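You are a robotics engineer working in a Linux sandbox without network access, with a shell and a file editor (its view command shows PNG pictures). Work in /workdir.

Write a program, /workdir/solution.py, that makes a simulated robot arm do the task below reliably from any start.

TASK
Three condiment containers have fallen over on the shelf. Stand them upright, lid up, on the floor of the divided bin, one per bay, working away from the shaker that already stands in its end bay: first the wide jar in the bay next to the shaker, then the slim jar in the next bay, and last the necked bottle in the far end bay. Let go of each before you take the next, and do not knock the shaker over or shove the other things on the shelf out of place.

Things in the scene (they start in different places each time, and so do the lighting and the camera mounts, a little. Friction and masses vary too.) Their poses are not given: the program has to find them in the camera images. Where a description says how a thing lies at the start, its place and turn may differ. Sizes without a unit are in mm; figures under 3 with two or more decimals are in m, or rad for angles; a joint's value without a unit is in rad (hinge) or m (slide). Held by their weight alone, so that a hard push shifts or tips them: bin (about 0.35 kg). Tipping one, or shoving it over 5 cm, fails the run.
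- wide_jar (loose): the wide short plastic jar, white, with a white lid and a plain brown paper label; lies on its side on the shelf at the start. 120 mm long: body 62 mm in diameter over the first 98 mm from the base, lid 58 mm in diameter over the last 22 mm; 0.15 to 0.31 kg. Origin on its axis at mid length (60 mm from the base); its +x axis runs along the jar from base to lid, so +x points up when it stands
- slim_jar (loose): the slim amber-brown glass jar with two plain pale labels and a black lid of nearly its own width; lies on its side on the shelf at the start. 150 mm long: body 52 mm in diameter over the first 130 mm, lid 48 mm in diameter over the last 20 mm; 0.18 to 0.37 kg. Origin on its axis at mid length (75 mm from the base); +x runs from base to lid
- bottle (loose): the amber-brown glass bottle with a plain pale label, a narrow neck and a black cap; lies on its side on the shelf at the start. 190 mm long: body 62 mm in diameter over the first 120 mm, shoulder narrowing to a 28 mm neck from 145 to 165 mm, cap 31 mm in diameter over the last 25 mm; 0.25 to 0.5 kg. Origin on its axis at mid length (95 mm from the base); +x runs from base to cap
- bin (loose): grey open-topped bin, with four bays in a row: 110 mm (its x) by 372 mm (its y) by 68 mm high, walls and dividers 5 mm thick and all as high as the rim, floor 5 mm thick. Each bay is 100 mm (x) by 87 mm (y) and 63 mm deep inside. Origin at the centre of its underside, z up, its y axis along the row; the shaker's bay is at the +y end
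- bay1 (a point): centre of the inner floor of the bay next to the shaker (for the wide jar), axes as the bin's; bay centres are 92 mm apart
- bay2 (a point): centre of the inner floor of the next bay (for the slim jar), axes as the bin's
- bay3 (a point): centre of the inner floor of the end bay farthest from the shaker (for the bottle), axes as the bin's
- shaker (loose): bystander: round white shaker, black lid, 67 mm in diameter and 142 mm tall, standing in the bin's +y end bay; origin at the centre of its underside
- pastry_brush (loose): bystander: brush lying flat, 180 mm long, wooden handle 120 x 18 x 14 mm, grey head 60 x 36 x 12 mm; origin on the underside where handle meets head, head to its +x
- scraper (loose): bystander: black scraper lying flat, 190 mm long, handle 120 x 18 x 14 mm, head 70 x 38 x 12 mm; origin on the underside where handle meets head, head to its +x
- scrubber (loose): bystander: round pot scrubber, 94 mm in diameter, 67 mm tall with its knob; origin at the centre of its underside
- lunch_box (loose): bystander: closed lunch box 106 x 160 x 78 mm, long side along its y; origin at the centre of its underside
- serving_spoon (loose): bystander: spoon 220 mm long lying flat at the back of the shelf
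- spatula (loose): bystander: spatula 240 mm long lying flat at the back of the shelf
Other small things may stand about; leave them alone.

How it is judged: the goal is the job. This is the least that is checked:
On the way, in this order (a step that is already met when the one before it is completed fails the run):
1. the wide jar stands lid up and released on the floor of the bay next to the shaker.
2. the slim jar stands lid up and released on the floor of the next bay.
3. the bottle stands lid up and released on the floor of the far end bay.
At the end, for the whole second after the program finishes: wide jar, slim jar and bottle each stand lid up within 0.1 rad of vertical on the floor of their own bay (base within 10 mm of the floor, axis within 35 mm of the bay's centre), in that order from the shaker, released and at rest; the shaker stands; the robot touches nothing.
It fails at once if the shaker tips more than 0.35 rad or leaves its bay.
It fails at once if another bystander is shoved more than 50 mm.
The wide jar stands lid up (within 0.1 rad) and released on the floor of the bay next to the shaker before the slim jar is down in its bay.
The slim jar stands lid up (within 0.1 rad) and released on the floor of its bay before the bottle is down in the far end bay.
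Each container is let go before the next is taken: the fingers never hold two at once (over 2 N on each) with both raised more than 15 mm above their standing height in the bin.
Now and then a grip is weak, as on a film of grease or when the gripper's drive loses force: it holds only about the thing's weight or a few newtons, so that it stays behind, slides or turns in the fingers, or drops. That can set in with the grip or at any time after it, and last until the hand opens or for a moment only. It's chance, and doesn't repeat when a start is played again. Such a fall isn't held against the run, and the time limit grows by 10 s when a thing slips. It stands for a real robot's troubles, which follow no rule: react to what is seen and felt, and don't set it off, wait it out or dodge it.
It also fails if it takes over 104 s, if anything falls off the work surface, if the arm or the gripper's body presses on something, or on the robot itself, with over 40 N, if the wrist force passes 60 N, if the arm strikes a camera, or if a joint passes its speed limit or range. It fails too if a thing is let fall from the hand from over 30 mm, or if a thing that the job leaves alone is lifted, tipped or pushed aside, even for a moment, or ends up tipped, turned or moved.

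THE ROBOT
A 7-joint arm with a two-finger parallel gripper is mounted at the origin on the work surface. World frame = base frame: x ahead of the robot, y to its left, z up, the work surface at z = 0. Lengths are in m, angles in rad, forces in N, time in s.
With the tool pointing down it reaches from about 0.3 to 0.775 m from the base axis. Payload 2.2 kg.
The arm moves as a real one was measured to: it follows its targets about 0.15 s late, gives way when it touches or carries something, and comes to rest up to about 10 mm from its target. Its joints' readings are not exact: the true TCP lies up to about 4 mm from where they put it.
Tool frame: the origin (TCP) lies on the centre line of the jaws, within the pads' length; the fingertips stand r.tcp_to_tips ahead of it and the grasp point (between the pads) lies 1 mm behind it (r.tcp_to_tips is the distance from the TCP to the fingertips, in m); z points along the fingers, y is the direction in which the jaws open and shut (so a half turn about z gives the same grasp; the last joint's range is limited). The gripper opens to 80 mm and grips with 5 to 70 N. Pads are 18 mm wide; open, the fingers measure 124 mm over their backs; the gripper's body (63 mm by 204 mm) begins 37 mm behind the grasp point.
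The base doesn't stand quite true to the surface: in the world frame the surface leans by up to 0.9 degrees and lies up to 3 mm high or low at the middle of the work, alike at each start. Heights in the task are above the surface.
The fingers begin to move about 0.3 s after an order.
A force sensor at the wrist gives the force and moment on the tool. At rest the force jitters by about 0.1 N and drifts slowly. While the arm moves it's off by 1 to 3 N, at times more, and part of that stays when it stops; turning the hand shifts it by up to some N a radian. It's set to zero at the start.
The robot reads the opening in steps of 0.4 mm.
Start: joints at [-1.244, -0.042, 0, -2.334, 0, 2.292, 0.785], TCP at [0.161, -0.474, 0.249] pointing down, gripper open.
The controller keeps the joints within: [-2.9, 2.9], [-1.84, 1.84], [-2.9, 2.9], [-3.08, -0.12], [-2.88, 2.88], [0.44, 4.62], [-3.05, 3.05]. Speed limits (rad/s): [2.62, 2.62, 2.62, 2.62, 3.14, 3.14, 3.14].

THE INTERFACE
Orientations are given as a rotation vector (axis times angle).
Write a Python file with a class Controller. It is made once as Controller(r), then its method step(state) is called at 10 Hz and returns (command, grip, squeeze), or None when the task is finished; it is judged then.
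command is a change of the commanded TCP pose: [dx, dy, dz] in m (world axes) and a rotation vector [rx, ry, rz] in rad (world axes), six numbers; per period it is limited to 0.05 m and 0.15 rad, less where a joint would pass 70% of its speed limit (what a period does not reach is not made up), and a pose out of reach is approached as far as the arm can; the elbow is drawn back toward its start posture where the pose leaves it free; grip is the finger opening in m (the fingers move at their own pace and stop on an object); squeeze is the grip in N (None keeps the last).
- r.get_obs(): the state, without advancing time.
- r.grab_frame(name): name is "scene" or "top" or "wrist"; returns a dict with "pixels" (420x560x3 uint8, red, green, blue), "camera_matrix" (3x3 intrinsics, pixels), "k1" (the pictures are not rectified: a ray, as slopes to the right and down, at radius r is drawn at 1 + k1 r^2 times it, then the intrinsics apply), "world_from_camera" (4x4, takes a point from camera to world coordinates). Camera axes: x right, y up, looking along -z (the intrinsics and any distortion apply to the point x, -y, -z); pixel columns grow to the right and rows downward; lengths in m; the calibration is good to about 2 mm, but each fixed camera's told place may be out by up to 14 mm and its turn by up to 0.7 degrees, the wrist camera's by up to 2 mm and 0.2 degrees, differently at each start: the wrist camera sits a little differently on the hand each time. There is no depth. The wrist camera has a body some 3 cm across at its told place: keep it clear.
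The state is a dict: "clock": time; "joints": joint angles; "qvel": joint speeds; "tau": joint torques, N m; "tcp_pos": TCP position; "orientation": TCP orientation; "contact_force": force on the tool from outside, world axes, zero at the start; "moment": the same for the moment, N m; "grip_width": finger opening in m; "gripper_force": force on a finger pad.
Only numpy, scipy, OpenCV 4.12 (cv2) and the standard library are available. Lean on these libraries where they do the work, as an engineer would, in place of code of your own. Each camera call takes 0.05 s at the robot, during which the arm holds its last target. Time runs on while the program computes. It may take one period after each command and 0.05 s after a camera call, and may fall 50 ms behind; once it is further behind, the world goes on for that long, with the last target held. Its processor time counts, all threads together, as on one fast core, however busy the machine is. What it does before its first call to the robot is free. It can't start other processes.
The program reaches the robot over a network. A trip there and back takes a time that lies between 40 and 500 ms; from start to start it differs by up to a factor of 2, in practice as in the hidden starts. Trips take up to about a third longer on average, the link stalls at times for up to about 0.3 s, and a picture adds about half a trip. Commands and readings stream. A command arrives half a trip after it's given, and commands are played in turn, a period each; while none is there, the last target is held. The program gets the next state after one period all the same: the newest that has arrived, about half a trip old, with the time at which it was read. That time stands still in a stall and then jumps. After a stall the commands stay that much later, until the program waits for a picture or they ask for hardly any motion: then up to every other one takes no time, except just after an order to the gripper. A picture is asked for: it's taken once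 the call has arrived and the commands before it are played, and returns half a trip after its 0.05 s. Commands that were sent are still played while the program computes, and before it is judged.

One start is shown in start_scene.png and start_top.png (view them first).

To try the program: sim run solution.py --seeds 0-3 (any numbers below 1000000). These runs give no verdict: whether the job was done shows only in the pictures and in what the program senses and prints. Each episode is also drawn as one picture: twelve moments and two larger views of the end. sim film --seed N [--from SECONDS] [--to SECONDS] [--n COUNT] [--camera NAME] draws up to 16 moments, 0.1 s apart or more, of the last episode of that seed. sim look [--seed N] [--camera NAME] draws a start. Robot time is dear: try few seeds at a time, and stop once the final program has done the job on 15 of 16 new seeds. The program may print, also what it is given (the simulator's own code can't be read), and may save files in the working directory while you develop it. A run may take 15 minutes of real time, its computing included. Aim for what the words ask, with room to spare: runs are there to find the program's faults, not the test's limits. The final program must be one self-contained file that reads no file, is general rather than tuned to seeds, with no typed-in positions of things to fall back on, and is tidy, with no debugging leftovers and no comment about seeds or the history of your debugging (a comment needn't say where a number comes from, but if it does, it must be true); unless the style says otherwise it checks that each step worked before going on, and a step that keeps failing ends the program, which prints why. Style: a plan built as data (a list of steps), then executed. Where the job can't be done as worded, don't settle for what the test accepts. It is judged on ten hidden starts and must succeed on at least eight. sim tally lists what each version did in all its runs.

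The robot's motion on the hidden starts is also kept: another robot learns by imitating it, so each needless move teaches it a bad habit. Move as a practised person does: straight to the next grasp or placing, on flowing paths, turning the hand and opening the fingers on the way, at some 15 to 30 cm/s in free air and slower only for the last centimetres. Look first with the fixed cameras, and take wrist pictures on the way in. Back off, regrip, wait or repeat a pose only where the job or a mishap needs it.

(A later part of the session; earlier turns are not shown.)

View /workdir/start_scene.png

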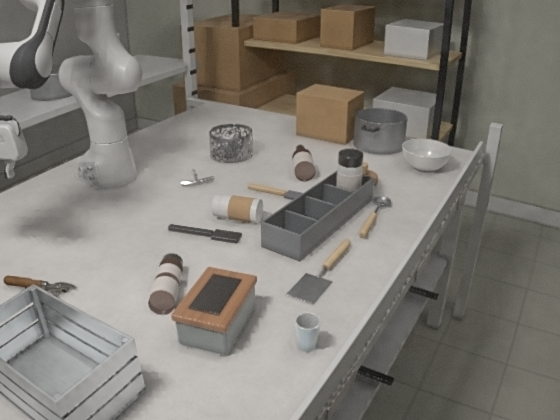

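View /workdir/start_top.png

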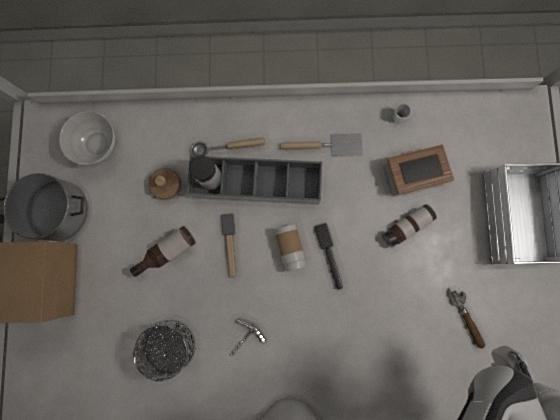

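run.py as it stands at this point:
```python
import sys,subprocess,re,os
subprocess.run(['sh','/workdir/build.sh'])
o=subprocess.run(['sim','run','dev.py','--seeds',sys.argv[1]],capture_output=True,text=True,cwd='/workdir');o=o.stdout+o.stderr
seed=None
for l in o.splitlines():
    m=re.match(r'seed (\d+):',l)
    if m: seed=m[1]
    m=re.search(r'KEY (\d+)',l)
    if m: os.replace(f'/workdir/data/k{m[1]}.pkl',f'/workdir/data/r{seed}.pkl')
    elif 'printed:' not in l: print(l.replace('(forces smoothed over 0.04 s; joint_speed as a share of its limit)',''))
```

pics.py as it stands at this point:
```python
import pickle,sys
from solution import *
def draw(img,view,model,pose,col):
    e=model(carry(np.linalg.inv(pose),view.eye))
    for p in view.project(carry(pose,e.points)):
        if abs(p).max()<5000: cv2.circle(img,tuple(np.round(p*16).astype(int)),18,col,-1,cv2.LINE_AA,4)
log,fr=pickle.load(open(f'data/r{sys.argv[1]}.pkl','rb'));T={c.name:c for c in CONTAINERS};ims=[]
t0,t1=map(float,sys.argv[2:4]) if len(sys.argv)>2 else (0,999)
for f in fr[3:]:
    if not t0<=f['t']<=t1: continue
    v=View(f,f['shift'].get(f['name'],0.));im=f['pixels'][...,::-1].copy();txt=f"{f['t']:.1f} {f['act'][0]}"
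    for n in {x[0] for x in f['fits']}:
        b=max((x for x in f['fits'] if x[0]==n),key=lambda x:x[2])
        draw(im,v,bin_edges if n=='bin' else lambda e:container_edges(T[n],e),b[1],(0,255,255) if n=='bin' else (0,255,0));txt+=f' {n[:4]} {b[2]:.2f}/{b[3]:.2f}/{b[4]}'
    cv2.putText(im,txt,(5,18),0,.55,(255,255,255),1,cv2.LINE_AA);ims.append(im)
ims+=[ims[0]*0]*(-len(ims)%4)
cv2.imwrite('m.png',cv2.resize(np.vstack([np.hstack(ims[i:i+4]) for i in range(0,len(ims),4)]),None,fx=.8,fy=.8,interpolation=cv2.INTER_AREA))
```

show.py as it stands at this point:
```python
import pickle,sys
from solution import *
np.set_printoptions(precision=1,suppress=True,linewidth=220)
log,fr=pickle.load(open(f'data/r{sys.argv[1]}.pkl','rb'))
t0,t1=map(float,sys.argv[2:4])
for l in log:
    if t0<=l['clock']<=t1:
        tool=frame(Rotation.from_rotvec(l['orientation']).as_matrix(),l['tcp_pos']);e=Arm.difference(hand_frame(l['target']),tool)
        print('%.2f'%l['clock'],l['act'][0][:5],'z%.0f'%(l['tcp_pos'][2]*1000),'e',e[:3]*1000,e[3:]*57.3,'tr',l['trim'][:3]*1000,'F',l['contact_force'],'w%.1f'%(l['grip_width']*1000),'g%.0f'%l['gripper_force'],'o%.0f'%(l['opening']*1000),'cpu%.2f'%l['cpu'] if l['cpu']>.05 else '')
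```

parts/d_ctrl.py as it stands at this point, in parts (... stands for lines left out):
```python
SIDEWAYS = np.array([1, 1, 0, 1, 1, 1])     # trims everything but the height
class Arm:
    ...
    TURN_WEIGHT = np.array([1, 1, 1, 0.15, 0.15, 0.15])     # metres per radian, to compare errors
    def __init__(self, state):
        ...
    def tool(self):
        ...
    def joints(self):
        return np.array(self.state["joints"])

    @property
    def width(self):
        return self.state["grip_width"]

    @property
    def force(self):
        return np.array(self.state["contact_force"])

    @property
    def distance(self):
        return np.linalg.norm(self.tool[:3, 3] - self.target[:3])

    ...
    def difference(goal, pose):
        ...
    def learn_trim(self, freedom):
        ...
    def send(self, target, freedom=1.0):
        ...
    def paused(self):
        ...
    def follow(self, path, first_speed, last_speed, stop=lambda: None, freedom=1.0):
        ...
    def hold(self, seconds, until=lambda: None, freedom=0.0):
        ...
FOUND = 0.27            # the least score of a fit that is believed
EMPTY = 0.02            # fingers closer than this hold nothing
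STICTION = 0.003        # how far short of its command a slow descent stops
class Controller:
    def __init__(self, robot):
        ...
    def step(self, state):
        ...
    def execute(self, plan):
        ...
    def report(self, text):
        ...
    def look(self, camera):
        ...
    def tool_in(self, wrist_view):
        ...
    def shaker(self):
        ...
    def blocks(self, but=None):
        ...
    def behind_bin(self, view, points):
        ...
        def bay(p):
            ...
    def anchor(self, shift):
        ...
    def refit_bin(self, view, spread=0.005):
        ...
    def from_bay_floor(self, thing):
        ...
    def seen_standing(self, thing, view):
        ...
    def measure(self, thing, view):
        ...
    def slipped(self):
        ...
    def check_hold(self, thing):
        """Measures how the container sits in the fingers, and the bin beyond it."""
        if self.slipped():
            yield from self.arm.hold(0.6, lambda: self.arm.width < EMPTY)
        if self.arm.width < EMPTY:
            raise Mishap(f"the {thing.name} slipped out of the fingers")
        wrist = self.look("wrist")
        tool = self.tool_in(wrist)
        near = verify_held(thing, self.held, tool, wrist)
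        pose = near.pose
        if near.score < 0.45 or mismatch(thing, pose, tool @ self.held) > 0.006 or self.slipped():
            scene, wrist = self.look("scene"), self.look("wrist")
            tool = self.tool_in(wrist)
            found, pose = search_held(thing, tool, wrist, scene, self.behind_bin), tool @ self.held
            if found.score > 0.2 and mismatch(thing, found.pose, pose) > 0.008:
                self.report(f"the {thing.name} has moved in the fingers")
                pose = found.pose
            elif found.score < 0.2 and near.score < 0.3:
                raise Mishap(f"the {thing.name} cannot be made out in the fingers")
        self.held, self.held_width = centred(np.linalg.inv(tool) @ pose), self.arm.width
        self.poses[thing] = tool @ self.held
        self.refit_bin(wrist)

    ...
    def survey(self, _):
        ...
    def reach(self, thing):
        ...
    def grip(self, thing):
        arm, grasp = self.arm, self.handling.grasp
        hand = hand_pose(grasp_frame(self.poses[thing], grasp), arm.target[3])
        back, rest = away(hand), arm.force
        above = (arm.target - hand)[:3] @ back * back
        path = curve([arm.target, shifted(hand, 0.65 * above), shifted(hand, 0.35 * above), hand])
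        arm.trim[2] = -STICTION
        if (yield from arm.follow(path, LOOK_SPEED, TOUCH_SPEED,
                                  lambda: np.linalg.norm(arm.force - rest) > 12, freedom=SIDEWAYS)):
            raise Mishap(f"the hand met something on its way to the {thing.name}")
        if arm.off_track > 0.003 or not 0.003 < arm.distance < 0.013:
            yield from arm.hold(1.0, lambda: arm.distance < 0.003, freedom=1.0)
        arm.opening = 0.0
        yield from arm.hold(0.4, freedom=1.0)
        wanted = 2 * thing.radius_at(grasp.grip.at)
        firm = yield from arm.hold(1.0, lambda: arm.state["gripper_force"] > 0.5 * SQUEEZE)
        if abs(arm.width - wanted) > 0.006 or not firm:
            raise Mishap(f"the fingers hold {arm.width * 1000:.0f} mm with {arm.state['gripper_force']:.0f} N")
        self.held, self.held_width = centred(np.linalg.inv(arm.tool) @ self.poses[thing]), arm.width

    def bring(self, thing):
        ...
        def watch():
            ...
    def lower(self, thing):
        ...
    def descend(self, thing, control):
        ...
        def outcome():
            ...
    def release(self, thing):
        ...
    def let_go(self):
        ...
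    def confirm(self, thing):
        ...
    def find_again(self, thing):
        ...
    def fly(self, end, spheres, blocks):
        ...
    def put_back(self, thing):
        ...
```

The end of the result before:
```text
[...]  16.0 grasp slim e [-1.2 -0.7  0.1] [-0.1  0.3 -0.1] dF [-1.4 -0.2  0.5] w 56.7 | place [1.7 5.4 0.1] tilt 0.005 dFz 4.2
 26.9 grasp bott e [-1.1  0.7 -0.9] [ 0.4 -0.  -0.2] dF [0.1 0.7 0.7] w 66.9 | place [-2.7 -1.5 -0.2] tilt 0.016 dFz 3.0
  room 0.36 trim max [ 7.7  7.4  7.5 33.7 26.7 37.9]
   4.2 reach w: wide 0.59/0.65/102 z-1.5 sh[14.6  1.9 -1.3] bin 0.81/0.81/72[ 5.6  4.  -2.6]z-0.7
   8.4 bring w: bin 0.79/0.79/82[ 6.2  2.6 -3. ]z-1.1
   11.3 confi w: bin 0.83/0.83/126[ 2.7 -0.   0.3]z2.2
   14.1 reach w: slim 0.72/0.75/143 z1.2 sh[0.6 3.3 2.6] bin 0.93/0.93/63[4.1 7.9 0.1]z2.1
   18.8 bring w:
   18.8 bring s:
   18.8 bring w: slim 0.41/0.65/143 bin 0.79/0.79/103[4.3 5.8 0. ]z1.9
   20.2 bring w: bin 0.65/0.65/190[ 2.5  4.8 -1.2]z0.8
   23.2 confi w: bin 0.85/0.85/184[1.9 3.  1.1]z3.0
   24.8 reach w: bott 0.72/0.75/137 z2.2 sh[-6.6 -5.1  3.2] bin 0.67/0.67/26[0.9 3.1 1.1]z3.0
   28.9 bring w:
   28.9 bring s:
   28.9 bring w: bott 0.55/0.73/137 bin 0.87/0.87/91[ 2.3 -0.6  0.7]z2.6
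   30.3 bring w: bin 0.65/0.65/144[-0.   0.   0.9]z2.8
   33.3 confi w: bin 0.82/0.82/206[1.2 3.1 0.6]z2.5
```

```bash
cd /workdir && cat > fault.py <<'E'
FAULTS=[('bring','wide',0.0,0.8,'open'),('bring','slim',0.8,0.6,'open'),('lower','bottle',1.1,0.6,'open')]
E
python3 run.py 31; python3 pics.py 31
```

```text
seed 31: ran (54.05 s, 0.94 s of it while the program computed)
  peaks : {'wrist_N': 5.32, 'joint_speed': 0.57}
      plan wide jar cost 4.9 (0.35, 0.091, 0.003, 0.0) (0, 0) [ 0.55  0.27  0.03 -0.94  0.    0.35] yaw 1.0
    8.1 s: the wide jar has moved in the fingers
    9.5 s: bring failed: the wide jar slipped out of the fingers
      plan wide jar cost 4.4 (0.35, 0.091, 0.003, 0.0) (0, 0) [ 0.55  0.27  0.03 -0.96  0.    0.35] yaw 1.2
      plan slim jar cost 6.7 (0.17, 0.113, 0.001, 1.5) (0, -0.2) [ 0.53  0.02  0.03  1.39 -0.2   0.17] yaw 0.8
    27.4 s: bring failed: the slim jar slipped out of the fingers
      plan slim jar cost 5.7 (0.35, 0.116, 0.002, 0.0) (0, 0.1) [ 0.54 -0.04  0.03 -2.03  0.1   0.36] yaw 1.0
      plan bottle cost 2.7 (0.35, 0.106, 0.002, 0.0) (0, 0) [ 0.5  -0.29  0.03  2.21 -0.    0.35] yaw 0.6
    51.6 s: all three containers stand in their bays
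seed 31 drawn, picture: /workdir/pics/film_43_31.png
1 run
```

View /workdir/pics/film_43_31.png

View /workdir/m.png

```bash
cd /workdir && python3 show.py 31 6.8 12.5; echo; python3 show.py 31 25.5 29; echo; python3 show.py 31 47.5 52
```

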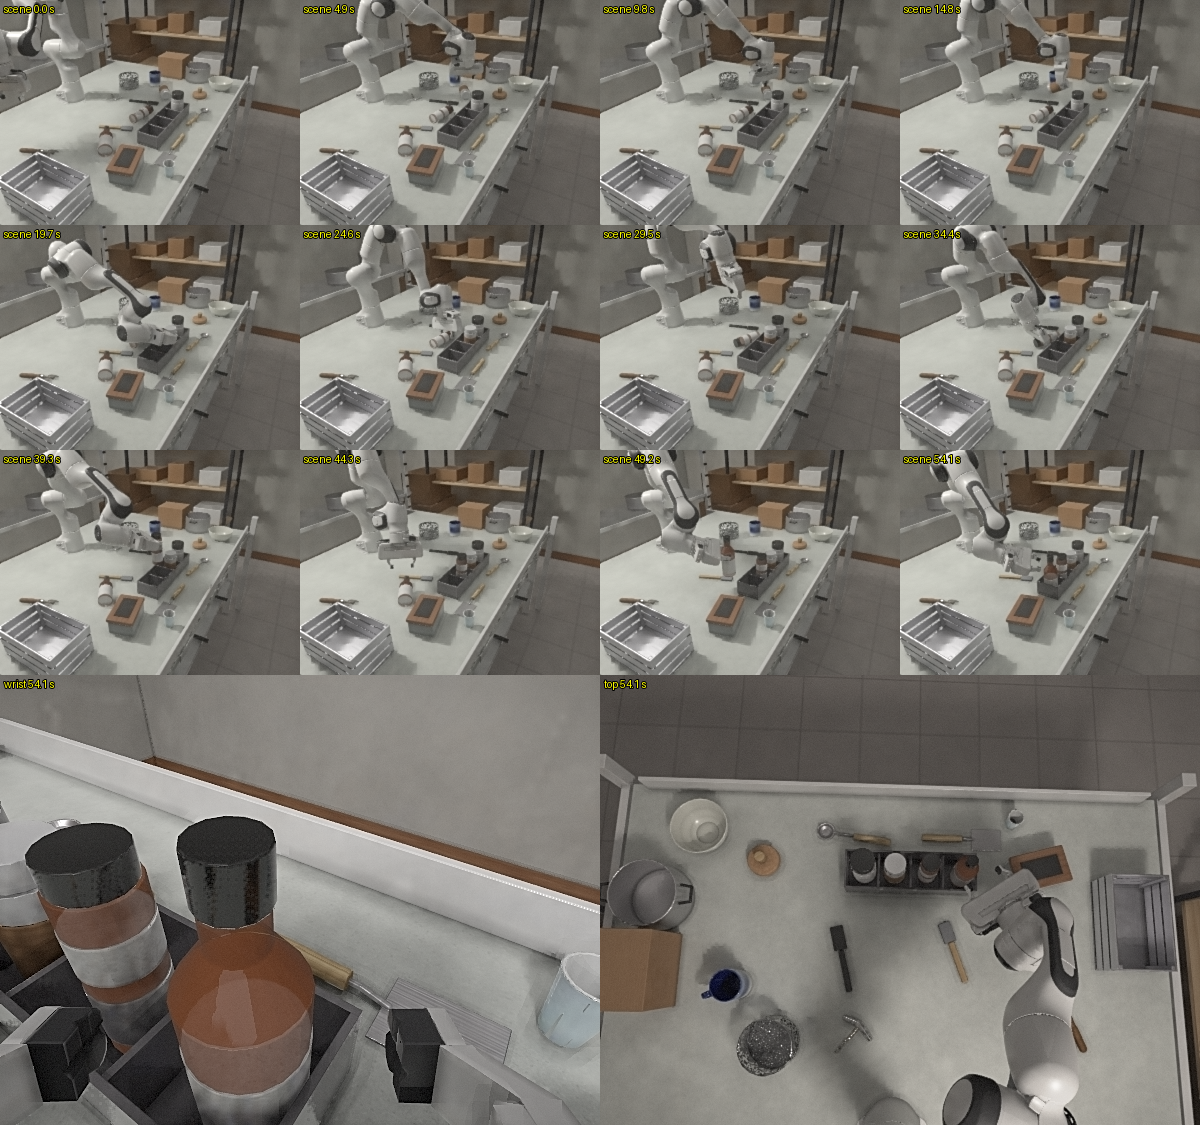

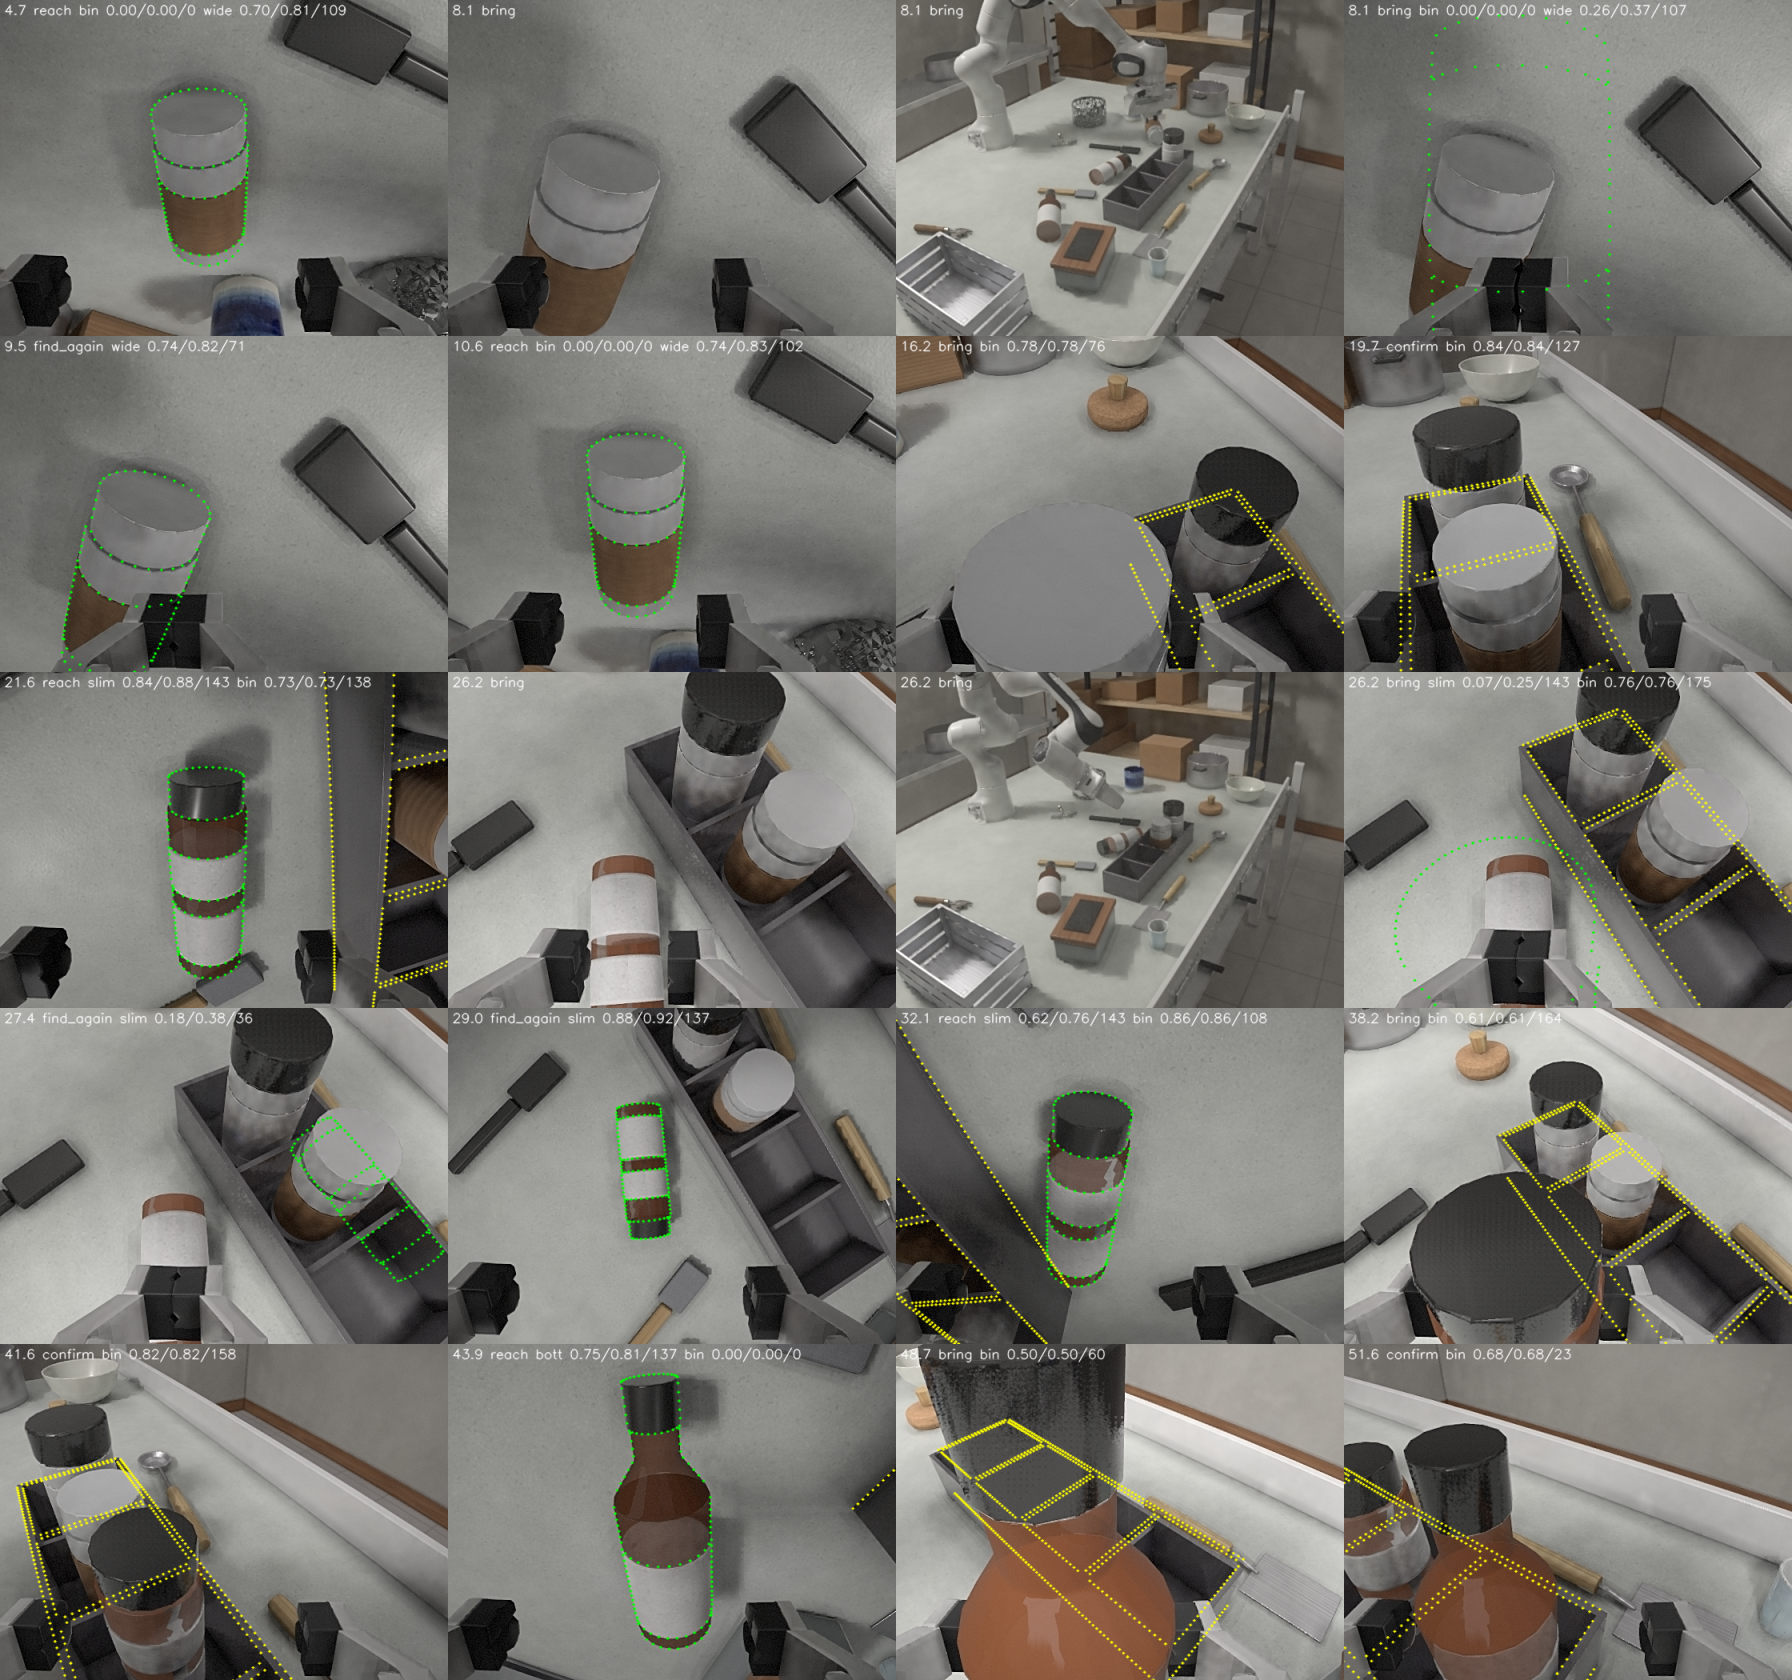

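```text
6.86 bring z36 e [-1.3  1.3  7.1] [0.6 0.4 0.2] tr [ 6.5  4.2 -3.3] F [-0.9 -0.9  2.6] w60.1 g70 o0 
6.97 bring z36 e [-1.3  0.1 18.9] [0.1 0.1 1. ] tr [ 6.1  4.5 -3.5] F [-1.1 -1.1  2.5] w60.1 g70 o0 
7.05 bring z36 e [-0.9 -3.9 37.9] [-1.5 -1.   4. ] tr [ 5.8  4.7 -3.7] F [-0.9 -0.6  2.6] w60.1 g70 o0 
7.16 bring z36 e [ -0.2 -10.5  54.5] [-4.  -3.2  9. ] tr [ 5.6  4.8 -3.8] F [-0.8 -0.5  1.1] w60.9 g5 o0 
7.26 bring z36 e [  0.4 -18.7  66.7] [-6.6 -5.9 14.8] tr [ 5.2  4.6 -3.7] F [-0.2 -0.7 -1.8] w60.9 g5 o0 
7.37 bring z40 e [ -1.1 -28.3  72.6] [-8.8 -8.2 20.9] tr [ 4.1  4.2 -3.9] F [-1.   0.7 -2.2] w61.2 g0 o0 
7.46 bring z52 e [ -5.4 -29.4  60.8] [-9.  -7.3 19.7] tr [ 4.1  4.2 -3.9] F [ 0.1  1.4 -0.9] w67.7 g0 o0 
7.56 bring z72 e [ -9.7 -27.3  40.5] [-7.9 -5.7 16.4] tr [ 4.1  4.2 -3.9] F [ 1.5  0.8 -0.5] w65.0 g0 o0 
7.67 bring z93 e [-12.2 -21.2  19.5] [-5.5 -3.2 11.2] tr [ 4.1  4.2 -3.9] F [ 1.9 -0.7  2.7] w64.3 g0 o0 
7.77 bring z105 e [-10.9 -13.7   7.4] [-3.2 -0.8  5.9] tr [ 4.1  4.2 -3.9] F [0.1 0.1 0.5] w64.3 g0 o0 
7.84 bring z109 e [-8.2 -9.5  3.5] [-2.2 -0.1  3.6] tr [ 4.1  4.2 -3.9] F [-0.3  0.1  0.6] w64.3 g0 o0 
7.97 bring z108 e [-4.8 -6.1  4.4] [-1.5  0.1  1.9] tr [ 4.1  4.2 -3.9] F [0.5 0.3 0.6] w64.3 g0 o0 
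8.06 bring z107 e [-3.6 -6.9  9.5] [-0.8  0.8  3.2] tr [ 4.1  4.2 -3.9] F [-0.9  0.3  0.2] w64.3 g0 o0 cpu0.31
9.36 bring z105 e [-3.6 -5.7 10.8] [-0.4  0.9  2.6] tr [ 4.1  4.2 -3.9] F [-0.5  0.2  0. ] w0.4 g0 o0 
9.46 reach z105 e [-2.1 -4.6 17.5] [0.1 1.6 1.1] tr [ 4.1  4.2 -3.9] F [-0.7  0.2 -0. ] w0.4 g0 o80 cpu0.25
9.92 reach z108 e [-1.8  0.2 19.9] [ 0.8  3.4 -3.7] tr [ 2.   3.1 -0.9] F [-0.3  0.3  0. ] w0.4 g0 o80 
10.03 reach z108 e [ 1.8  3.  24.5] [ 2.3  5.1 -8.1] tr [0.7 2.5 1. ] F [-0.3  0.4 -0.3] w0.4 g0 o80 
10.14 reach z108 e [ 6.7  6.8 30. ] [  4.2   7.1 -13.2] tr [-0.2  2.   2.2] F [-0.8 -0.2 -0.4] w0.4 g0 o80 
10.23 reach z111 e [10.5  9.9 32.5] [  5.6   8.3 -16.9] tr [-1.   1.7  2.5] F [-1.2  1.3 -1.4] w0.4 g0 o80 
10.32 reach z116 e [12.1 12.2 27.8] [  6.3   8.4 -18.5] tr [-1.4  1.6  2.6] F [-0.4  0.6 -0.6] w0.4 g0 o80 
10.44 reach z128 e [10.5 13.1 12.5] [  5.8   7.1 -16.7] tr [-1.8  1.7  2.3] F [ 0.5 -1.1  0.4] w9.1 g0 o80 
10.54 reach z136 e [ 7.  12.9 -4.2] [  4.9   5.6 -13.6] tr [-2.1  1.7  1.9] F [ 0.7 -0.4  0.1] w18.5 g0 o80 
10.64 grip z142 e [  2.7  12.6 -21.4] [ 3.5  4.  -9.5] tr [-2.1  1.7 -3. ] F [-0.3 -0.2 -0.7] w28.7 g0 o80 cpu0.06
11.07 grip z132 e [  3.8   9.7 -27.9] [ 1.1 -0.2 -1.7] tr [ 0.5  3.4 -3. ] F [-0.  -0.6 -0.8] w71.8 g0 o80 
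11.17 grip z132 e [  0.1  13.1 -48.9] [ 1.1 -0.2 -1.3] tr [ 2.   4.3 -3. ] F [-0.4 -0.3  0.2] w78.6 g0 o80 
11.26 grip z133 e [ -2.7  15.8 -65.9] [ 1.1 -0.1 -1.2] tr [ 2.6  5.  -3. ] F [-0.4 -0.7  1.2] w79.8 g0 o80 
11.35 grip z128 e [ -2.4  17.6 -71.8] [ 1.1 -0.6 -1.2] tr [ 3.4  5.6 -3. ] F [ 0.4 -0.7  1.9] w80.1 g0 o80 
11.46 grip z112 e [ -0.9  16.4 -62.9] [ 0.9 -1.2 -0.8] tr [ 4.   5.9 -3. ] F [ 0.3 -1.2  0.8] w80.1 g0 o80 
11.57 grip z89 e [  1.3  12.8 -44.4] [ 0.8 -1.4 -0.3] tr [ 4.2  6.  -3. ] F [ 0.7 -0.3 -0.3] w80.1 g0 o80 
11.65 grip z71 e [  3.2   9.9 -30.2] [ 0.7 -1.6  0. ] tr [ 4.6  6.3 -3. ] F [ 0.5  0.4 -0.5] w80.1 g0 o80 
11.78 grip z53 e [  3.5   6.  -15.1] [ 0.6 -1.4  0.3] tr [ 5.3  6.7 -3. ] F [ 0.2 -0.4 -1. ] w80.1 g0 o80 
11.87 grip z47 e [  2.1   4.5 -11.9] [ 0.5 -1.2  0.5] tr [ 6.   7.1 -3. ] F [-0.3 -0.8 -0.3] w80.1 g0 o80 
11.95 grip z44 e [ 1.2  3.7 -9.6] [ 0.5 -1.1  0.5] tr [ 6.3  7.4 -2.8] F [-0.1  0.  -0. ] w80.1 g0 o80 
12.01 grip z43 e [ 0.9  3.3 -8.6] [ 0.4 -1.1  0.6] tr [ 6.3  7.5 -2.8] F [0.2 0.  0.3] w80.1 g0 o80 
12.14 grip z40 e [ 1.   2.3 -5.7] [ 0.4 -0.9  0.6] tr [ 6.4  7.5 -2.8] F [-0.8 -0.2  0. ] w80.1 g0 o80 
12.27 grip z37 e [ 1.   1.  -1.9] [ 0.3 -0.7  0.7] tr [ 6.5  7.4 -2.7] F [ 0.2 -0.3 -0.9] w80.1 g0 o0 
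12.38 grip z34 e [0.6 0.3 0.3] [ 0.2 -0.6  0.7] tr [ 6.5  7.4 -2.6] F [-0.2 -0.1 -0.7] w80.1 g0 o0 
12.47 grip z34 e [-0.1 -0.1  0.3] [ 0.2 -0.4  0.7] tr [ 6.4  7.3 -2.6] F [-0.3 -0.2 -0.6] w80.1 g0 o0 

25.57 bring z137 e [ 11.2 -16.3  41.8] [22.9 -8.3 -5.4] tr [-1.5  5.4  0.2] F [-1.9 -0.6  0.7] w53.7 g0 o0 
25.67 bring z145 e [ 10.4 -11.   33.5] [17.8 -7.  -4.3] tr [-1.5  5.4  0.2] F [-0.8  0.8  0.6] w54.1 g0 o0 
25.75 bring z152 e [ 9.7 -6.6 26.4] [13.1 -5.6 -3.2] tr [-1.5  5.4  0.2] F [-0.8  1.1  1. ] w54.4 g0 o0 
25.87 bring z163 e [ 7.7 -0.3 15.7] [ 6.2 -3.2 -1.6] tr [-1.5  5.4  0.2] F [-1.6 -0.7 -1.1] w54.4 g0 o0 
25.98 bring z171 e [5.3 5.  8.1] [ 2.5 -1.3 -0.8] tr [-1.5  5.4  0.2] F [-1.4 -3.4 -1. ] w54.4 g0 o0 
26.06 bring z173 e [4.1 3.8 5.7] [ 1.5 -0.8 -0.8] tr [-1.5  5.4  0.2] F [-2.  -2.1 -1.1] w54.4 g0 o0 
26.17 bring z174 e [ 4.1 -1.7 10.8] [ 1.8 -1.1 -1.2] tr [-1.5  5.4  0.2] F [-2.4 -1.2 -0.4] w48.0 g0 o0 cpu0.36
27.31 bring z173 e [ 2.8 -4.  11.8] [ 1.6 -1.1 -1.1] tr [-1.5  5.4  0.2] F [-1.7 -1.1 -0.8] w0.4 g0 o0 
27.40 find_ z173 e [ 2.8 -4.  18.2] [ 1.6 -1.1 -1.1] tr [-1.5  5.4  0.2] F [-1.8 -1.2 -0.8] w0.4 g0 o80 cpu0.30
27.89 find_ z179 e [ 1.4 -2.8 24.4] [ 0.7 -0.6 -0.9] tr [-0.9  4.4  2. ] F [-1.7 -1.1 -0.6] w0.4 g0 o80 
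27.98 find_ z179 e [ 1.2 -3.6 44.1] [ 0.3 -0.3 -1. ] tr [-0.6  3.7  3.2] F [-1.2 -0.9 -0.7] w0.4 g0 o80 
28.10 find_ z179 e [ 0.5 -4.5 68.9] [-0.6  0.4 -1. ] tr [-0.4  3.2  3.9] F [-1.5 -1.1 -0.8] w0.4 g0 o80 
28.16 find_ z181 e [-1.  -6.2 88.6] [-2.3  1.8 -1.3] tr [-0.3  3.   4. ] F [-2.4 -1.2 -0.9] w0.4 g0 o80 
28.29 find_ z190 e [-5.1 -7.6 92.6] [-4.9  4.4 -1.8] tr [-0.8  3.2  3.9] F [-1.5 -0.6 -1.4] w1.5 g0 o80 
28.40 find_ z209 e [-11.3  -8.7  80.4] [-8.2  7.6 -1.8] tr [-1.2  3.3  4. ] F [-1.8 -0.9 -2.9] w10.6 g0 o80 
28.49 find_ z233 e [-17.8 -11.6  60. ] [-12.5  11.4  -1.6] tr [-1.5  3.4  4. ] F [-2.8 -1.1 -1.5] w19.7 g0 o80 
28.59 find_ z260 e [-22.6 -16.2  36.6] [-16.5  15.1  -1.7] tr [-1.9  3.4  3.9] F [-2.3 -2.1  1.6] w29.5 g0 o80 
28.69 find_ z282 e [-24.1 -22.1  19.3] [-19.2  17.4  -1.7] tr [-2.2  3.4  3.7] F [-1.  -1.5  1.6] w39.3 g0 o80 
28.77 find_ z293 e [-23.6 -25.8   9.6] [-20.4  18.4  -1.6] tr [-2.8  3.2  2.7] F [-1.9 -1.2  1.3] w47.6 g0 o80 
28.89 find_ z298 e [-18.5 -24.7   2. ] [-18.6  16.6  -1.4] tr [-2.9  3.   1.9] F [-2.4 -0.1 -0.1] w59.3 g0 o80 
28.96 reach z298 e [-15.4 -22.7   7.3] [-16.2  15.1  -4.3] tr [-2.9  3.   1.9] F [-3.8 -0.5 -1. ] w66.2 g0 o80 cpu0.51

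47.56 bring z131 e [18.5 20.7 28. ] [ 26.9   2.4 -25.2] tr [ 0.1  1.  -2.4] F [-0.5 -2.4 -2.7] w60.1 g70 o0 
47.67 bring z138 e [22.3 19.9 26.6] [ 26.6   0.2 -25.5] tr [ 0.3  1.  -2.5] F [ 0.3 -1.2 -1.8] w60.1 g70 o0 
47.78 bring z145 e [24.6 19.8 25.9] [ 25.7  -1.8 -25.2] tr [ 0.5  1.  -2.5] F [-1.2 -1.6 -3.7] w60.1 g70 o0 
47.88 bring z149 e [26.5 21.1 28.6] [ 26.   -3.8 -25.8] tr [ 0.7  1.  -2.5] F [-0.9 -2.1 -2.9] w60.1 g70 o0 
47.98 bring z152 e [27.4 22.1 32.1] [ 25.7  -6.  -25.8] tr [ 0.9  1.  -2.5] F [-2.  -2.5 -2.5] w60.1 g70 o0 
48.07 bring z155 e [28.3 23.4 35.8] [ 25.5  -8.2 -26.2] tr [ 1.   0.9 -2.4] F [-2.5 -2.3 -3.1] w60.1 g70 o0 
48.18 bring z160 e [28.1 23.4 36.9] [ 23.9 -10.1 -25.3] tr [ 1.1  0.9 -2.2] F [-1.  -0.8 -2.9] w60.1 g70 o0 
48.27 bring z164 e [29.4 24.8 37.2] [ 23.7 -12.4 -26.1] tr [ 1.2  0.9 -2. ] F [-1.7 -1.4 -4.1] w60.1 g70 o0 
48.36 bring z170 e [29.6 25.6 34.2] [ 22.6 -14.1 -26.1] tr [ 1.1  0.8 -1.9] F [-2.4 -1.9 -1.8] w60.1 g70 o0 
48.48 bring z176 e [28.  23.3 28.3] [ 19.  -14.4 -23.7] tr [ 1.   0.8 -1.7] F [-4.  -1.8 -3.4] w60.1 g70 o0 
48.58 bring z181 e [26.5 18.8 20.8] [ 14.7 -13.7 -20.9] tr [ 0.8  0.7 -1.3] F [-3.1 -2.  -2.6] w60.1 g70 o0 
48.67 lower z186 e [30.1 15.8 15.7] [ 10.1 -10.6 -16.9] tr [ 0.8  0.7 -1.3] F [-0.2 -0.2 -2.4] w60.1 g70 o0 cpu0.10
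49.10 lower z193 e [27.7  4.4  8.4] [ 0.3 -0.7 -3.3] tr [ 1.3 -0.7 -1.3] F [-2.1  0.1 -4.1] w60.1 g70 o0 
49.17 lower z194 e [49.4 12.6  7.6] [ 0.1 -0.4 -2.9] tr [ 1.4 -1.3 -1.3] F [-1.8 -0.3 -3.7] w60.1 g70 o0 
49.27 lower z194 e [72.2 21.1  7.1] [-0.1 -0.3 -2.7] tr [ 1.5 -1.4 -1.3] F [-2.4 -1.5 -3.8] w60.1 g70 o0 
49.39 lower z196 e [85.6 24.   4.2] [-0.  -0.1 -2.6] tr [ 1.9 -1.8 -1.3] F [-2.9 -1.1 -5.7] w60.1 g70 o0 
49.49 lower z200 e [85.9 23.1 -4. ] [ 0.2  0.3 -2. ] tr [ 1.9 -2.2 -1.3] F [-3.  -2.  -4.6] w60.1 g70 o0 
49.60 lower z204 e [ 70.   16.2 -15. ] [ 0.8  0.8 -1.4] tr [ 1.9 -2.4 -1.3] F [-2.5 -0.5 -2.7] w60.1 g70 o0 
49.71 lower z204 e [ 46.3   5.8 -29.3] [ 1.2  0.9 -1.3] tr [ 2.  -2.7 -1.3] F [-0.3  0.6 -4.3] w60.1 g70 o0 
49.80 lower z202 e [ 28.4  -1.2 -46.6] [ 1.3  0.8 -1.2] tr [ 2.1 -3.  -1.3] F [-0.8  1.2 -3.7] w60.1 g70 o0 
49.90 lower z196 e [ 14.9  -4.5 -58. ] [ 1.3  0.6 -0.9] tr [ 2.6 -4.1 -1.3] F [-0.7 -0.8 -3. ] w60.1 g70 o0 
50.01 lower z187 e [  8.8  -3.6 -59.7] [ 1.   0.3 -0.6] tr [ 4.6 -4.7 -1.3] F [-0.9 -1.2 -3. ] w60.1 g70 o0 
50.09 lower z177 e [  8.1  -2.  -56.5] [ 0.5 -0.2 -0.3] tr [ 5.9 -4.7 -1.3] F [-1.7 -1.4 -1.5] w60.1 g70 o0 
50.20 lower z159 e [  9.4  -1.6 -43. ] [ 0.3 -0.7 -0.3] tr [ 6.7 -4.7 -1.3] F [-0.8 -0.4 -4.2] w60.1 g70 o0 
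50.30 lower z140 e [ 10.1  -1.5 -28.2] [-0.  -1.  -0.3] tr [ 7.5 -4.8 -1.3] F [-4.3 -1.5 -4.8] w60.9 g5 o0 
50.41 lower z124 e [  8.5  -0.6 -15.6] [-0.4 -1.  -0.2] tr [ 8.5 -4.9 -1.3] F [-1.6  0.8 -4.9] w60.9 g5 o0 
50.51 lower z115 e [  6.    1.3 -10. ] [-0.5 -0.8 -0.1] tr [ 9.7 -4.4 -1.3] F [-2.4 -0.5 -4.9] w60.9 g5 o0 
50.59 relea z112 e [ 4.   2.6 -6.6] [-0.5 -0.5 -0. ] tr [ 9.7 -4.4 -1.3] F [-3.8 -0.9 -1.3] w60.9 g1 o80 
50.70 relea z112 e [ 1.  3. -7.] [-0.5 -0.1  0. ] tr [ 9.7 -4.4 -1.3] F [-1.6 -1.1 -1. ] w63.9 g0 o80 
50.80 relea z111 e [-0.1  2.7 -6. ] [-0.5  0.1 -0. ] tr [ 9.7 -4.4 -1.3] F [-1.5 -0.4 -1.3] w63.9 g0 o80 
50.90 relea z109 e [-0.7  2.4 -3.4] [-0.4  0.2 -0.1] tr [ 9.7 -4.4 -1.3] F [-2.1 -0.9 -0.5] w64.3 g0 o80 
50.98 relea z107 e [-4.7 -0.2  2.9] [-0.4  0.3 -0.1] tr [ 9.7 -4.4 -1.3] F [-2.9 -0.6 -0.6] w64.3 g0 o80 
51.11 relea z106 e [-13.1  -5.4  13.1] [-0.4  0.3 -0.1] tr [ 9.7 -4.4 -1.3] F [-2.6 -0.8 -0.8] w64.6 g0 o80 
51.21 relea z106 e [-24.8 -13.   26.7] [-0.3  0.3 -0. ] tr [ 9.7 -4.4 -1.3] F [-2.7 -0.9 -1.2] w72.6 g0 o80 
51.29 relea z106 e [-38.4 -22.2  43.1] [-0.2  0.3  0. ] tr [ 9.7 -4.4 -1.3] F [-2.4 -1.1 -0.8] w78.6 g0 o80 
51.40 relea z106 e [-48.6 -28.2  55.2] [-0.2  0.3  0.1] tr [ 9.7 -4.4 -1.3] F [-2.1 -0.3 -0.5] w79.8 g0 o80 
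51.50 relea z109 e [-54.5 -27.8  60.8] [-0.2  0.5  0.5] tr [ 9.7 -4.4 -1.3] F [-1.5  0.8 -2.1] w80.1 g0 o80 
51.58 confi z114 e [-52.8 -20.2  55.7] [-0.1  0.8  1.1] tr [ 9.7 -4.4 -1.3] F [-1.7  1.  -1.8] w80.1 g1 o80 cpu0.07
```

```bash
cd /workdir && python3 - <<'E'
p='parts/d_ctrl.py';s=open(p).read()
s=s.replace('''            yield from self.arm.hold(0.6, lambda: self.arm.width < EMPTY)
''','''            yield from self.arm.hold(0.3)
            yield from self.arm.hold(1.0, lambda: self.arm.width < EMPTY or self.arm.pinch > 2)
''')
s=s.replace('''    @property
    def force(self):''','''    @property
    def pinch(self):
        return self.state["gripper_force"]

    @property
    def force(self):''')
s=s.replace('''arm.state["gripper_force"] > 0.5''','arm.pinch > 0.5').replace("{arm.state['gripper_force']:.0f}","{arm.pinch:.0f}")
open(p,'w').write(s)
E
cat > fault.py <<'E'
FAULTS=[('bring','wide',1.6,0.4,'open'),('lower','slim',0.3,0.4,'open'),('bring','bottle',1.3,0.4,'open')]
E
python3 run.py 32,33
```

```text
seed 32: ran (102.02 s, 1.09 s of it while the program computed)
  peaks : {'wrist_N': 9.86, 'joint_speed': 0.54}
      plan wide jar cost 3.8 (0.35, 0.091, 0.003, 0.0) (0, 0) [ 0.5   0.3   0.03  3.4  -0.    0.35] yaw 1.4
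    10.8 s: bring failed: the wide jar slipped out of the fingers
      plan wide jar cost 5.9 (0.8, 0.112, 0.0, 3.0) (0, 0) [ 0.56  0.2   0.03  1.2  -0.    0.8 ] yaw 1.2
      plan slim jar cost 5.1 (0.35, 0.116, 0.002, 0.0) (0, 0) [ 0.42 -0.3   0.03 -3.02 -0.    0.35] yaw 1.2
    35.0 s: the slim jar slipped on its way down
    35.7 s: lower failed: the slim jar slipped out of the fingers
      plan slim jar cost 82.3 (0.17, 0.113, 0.001, 1.5) (0, 0) [ 0.82 -0.05  0.02  0.66 -0.    0.13] yaw 1.0
seed 33: stopped at 56.03 s: the force at the wrist passed 60 N (56.03 s, 1.49 s of it while the program computed)
  peaks : {'wrist_N': 60.02, 'joint_speed': 0.54}
      plan wide jar cost 10.0 (0.35, 0.091, 0.003, 0.0) (0, 0.32) [0.4  0.34 0.03 3.01 0.32 0.35] yaw 1.2
    10.4 s: bring failed: the wide jar slipped out of the fingers
      plan wide jar cost 55.7 (0.35, 0.091, 0.003, 0.0) (0, 0.32) [ 0.57 -0.08  0.03 -1.63  0.32  0.35] yaw 1.2
    20.2 s: grip failed: the hand met something on its way to the wide jar
      plan wide jar cost 75.7 (0.35, 0.091, 0.003, 0.0) (0, 0.1) [ 0.58 -0.08  0.03 -1.52  0.1   0.35] yaw 1.2
    31.5 s: the wide jar touched on its way down
    32.9 s: the wide jar touched on its way down
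    33.3 s: the wide jar touched on its way down
    33.3 s: lower failed: the wide jar does not go into its bay
      plan wide jar cost 52.3 (0.35, 0.091, 0.003, 0.0) (0, 0.32) [ 0.57 -0.07  0.03 -1.49  0.32  0.35] yaw 1.2
    48.5 s: the wide jar touched on its way down
    50.0 s: the wide jar touched on its way down
    51.5 s: the wide jar touched on its way down
    51.5 s: lower failed: the wide jar does not go into its bay
seed 32 drawn, picture: /workdir/pics/film_45_32.png
seed 33 drawn, picture: /workdir/pics/film_45_33.png
2 run
```

View /workdir/pics/film_45_32.png

View /workdir/pics/film_45_33.png

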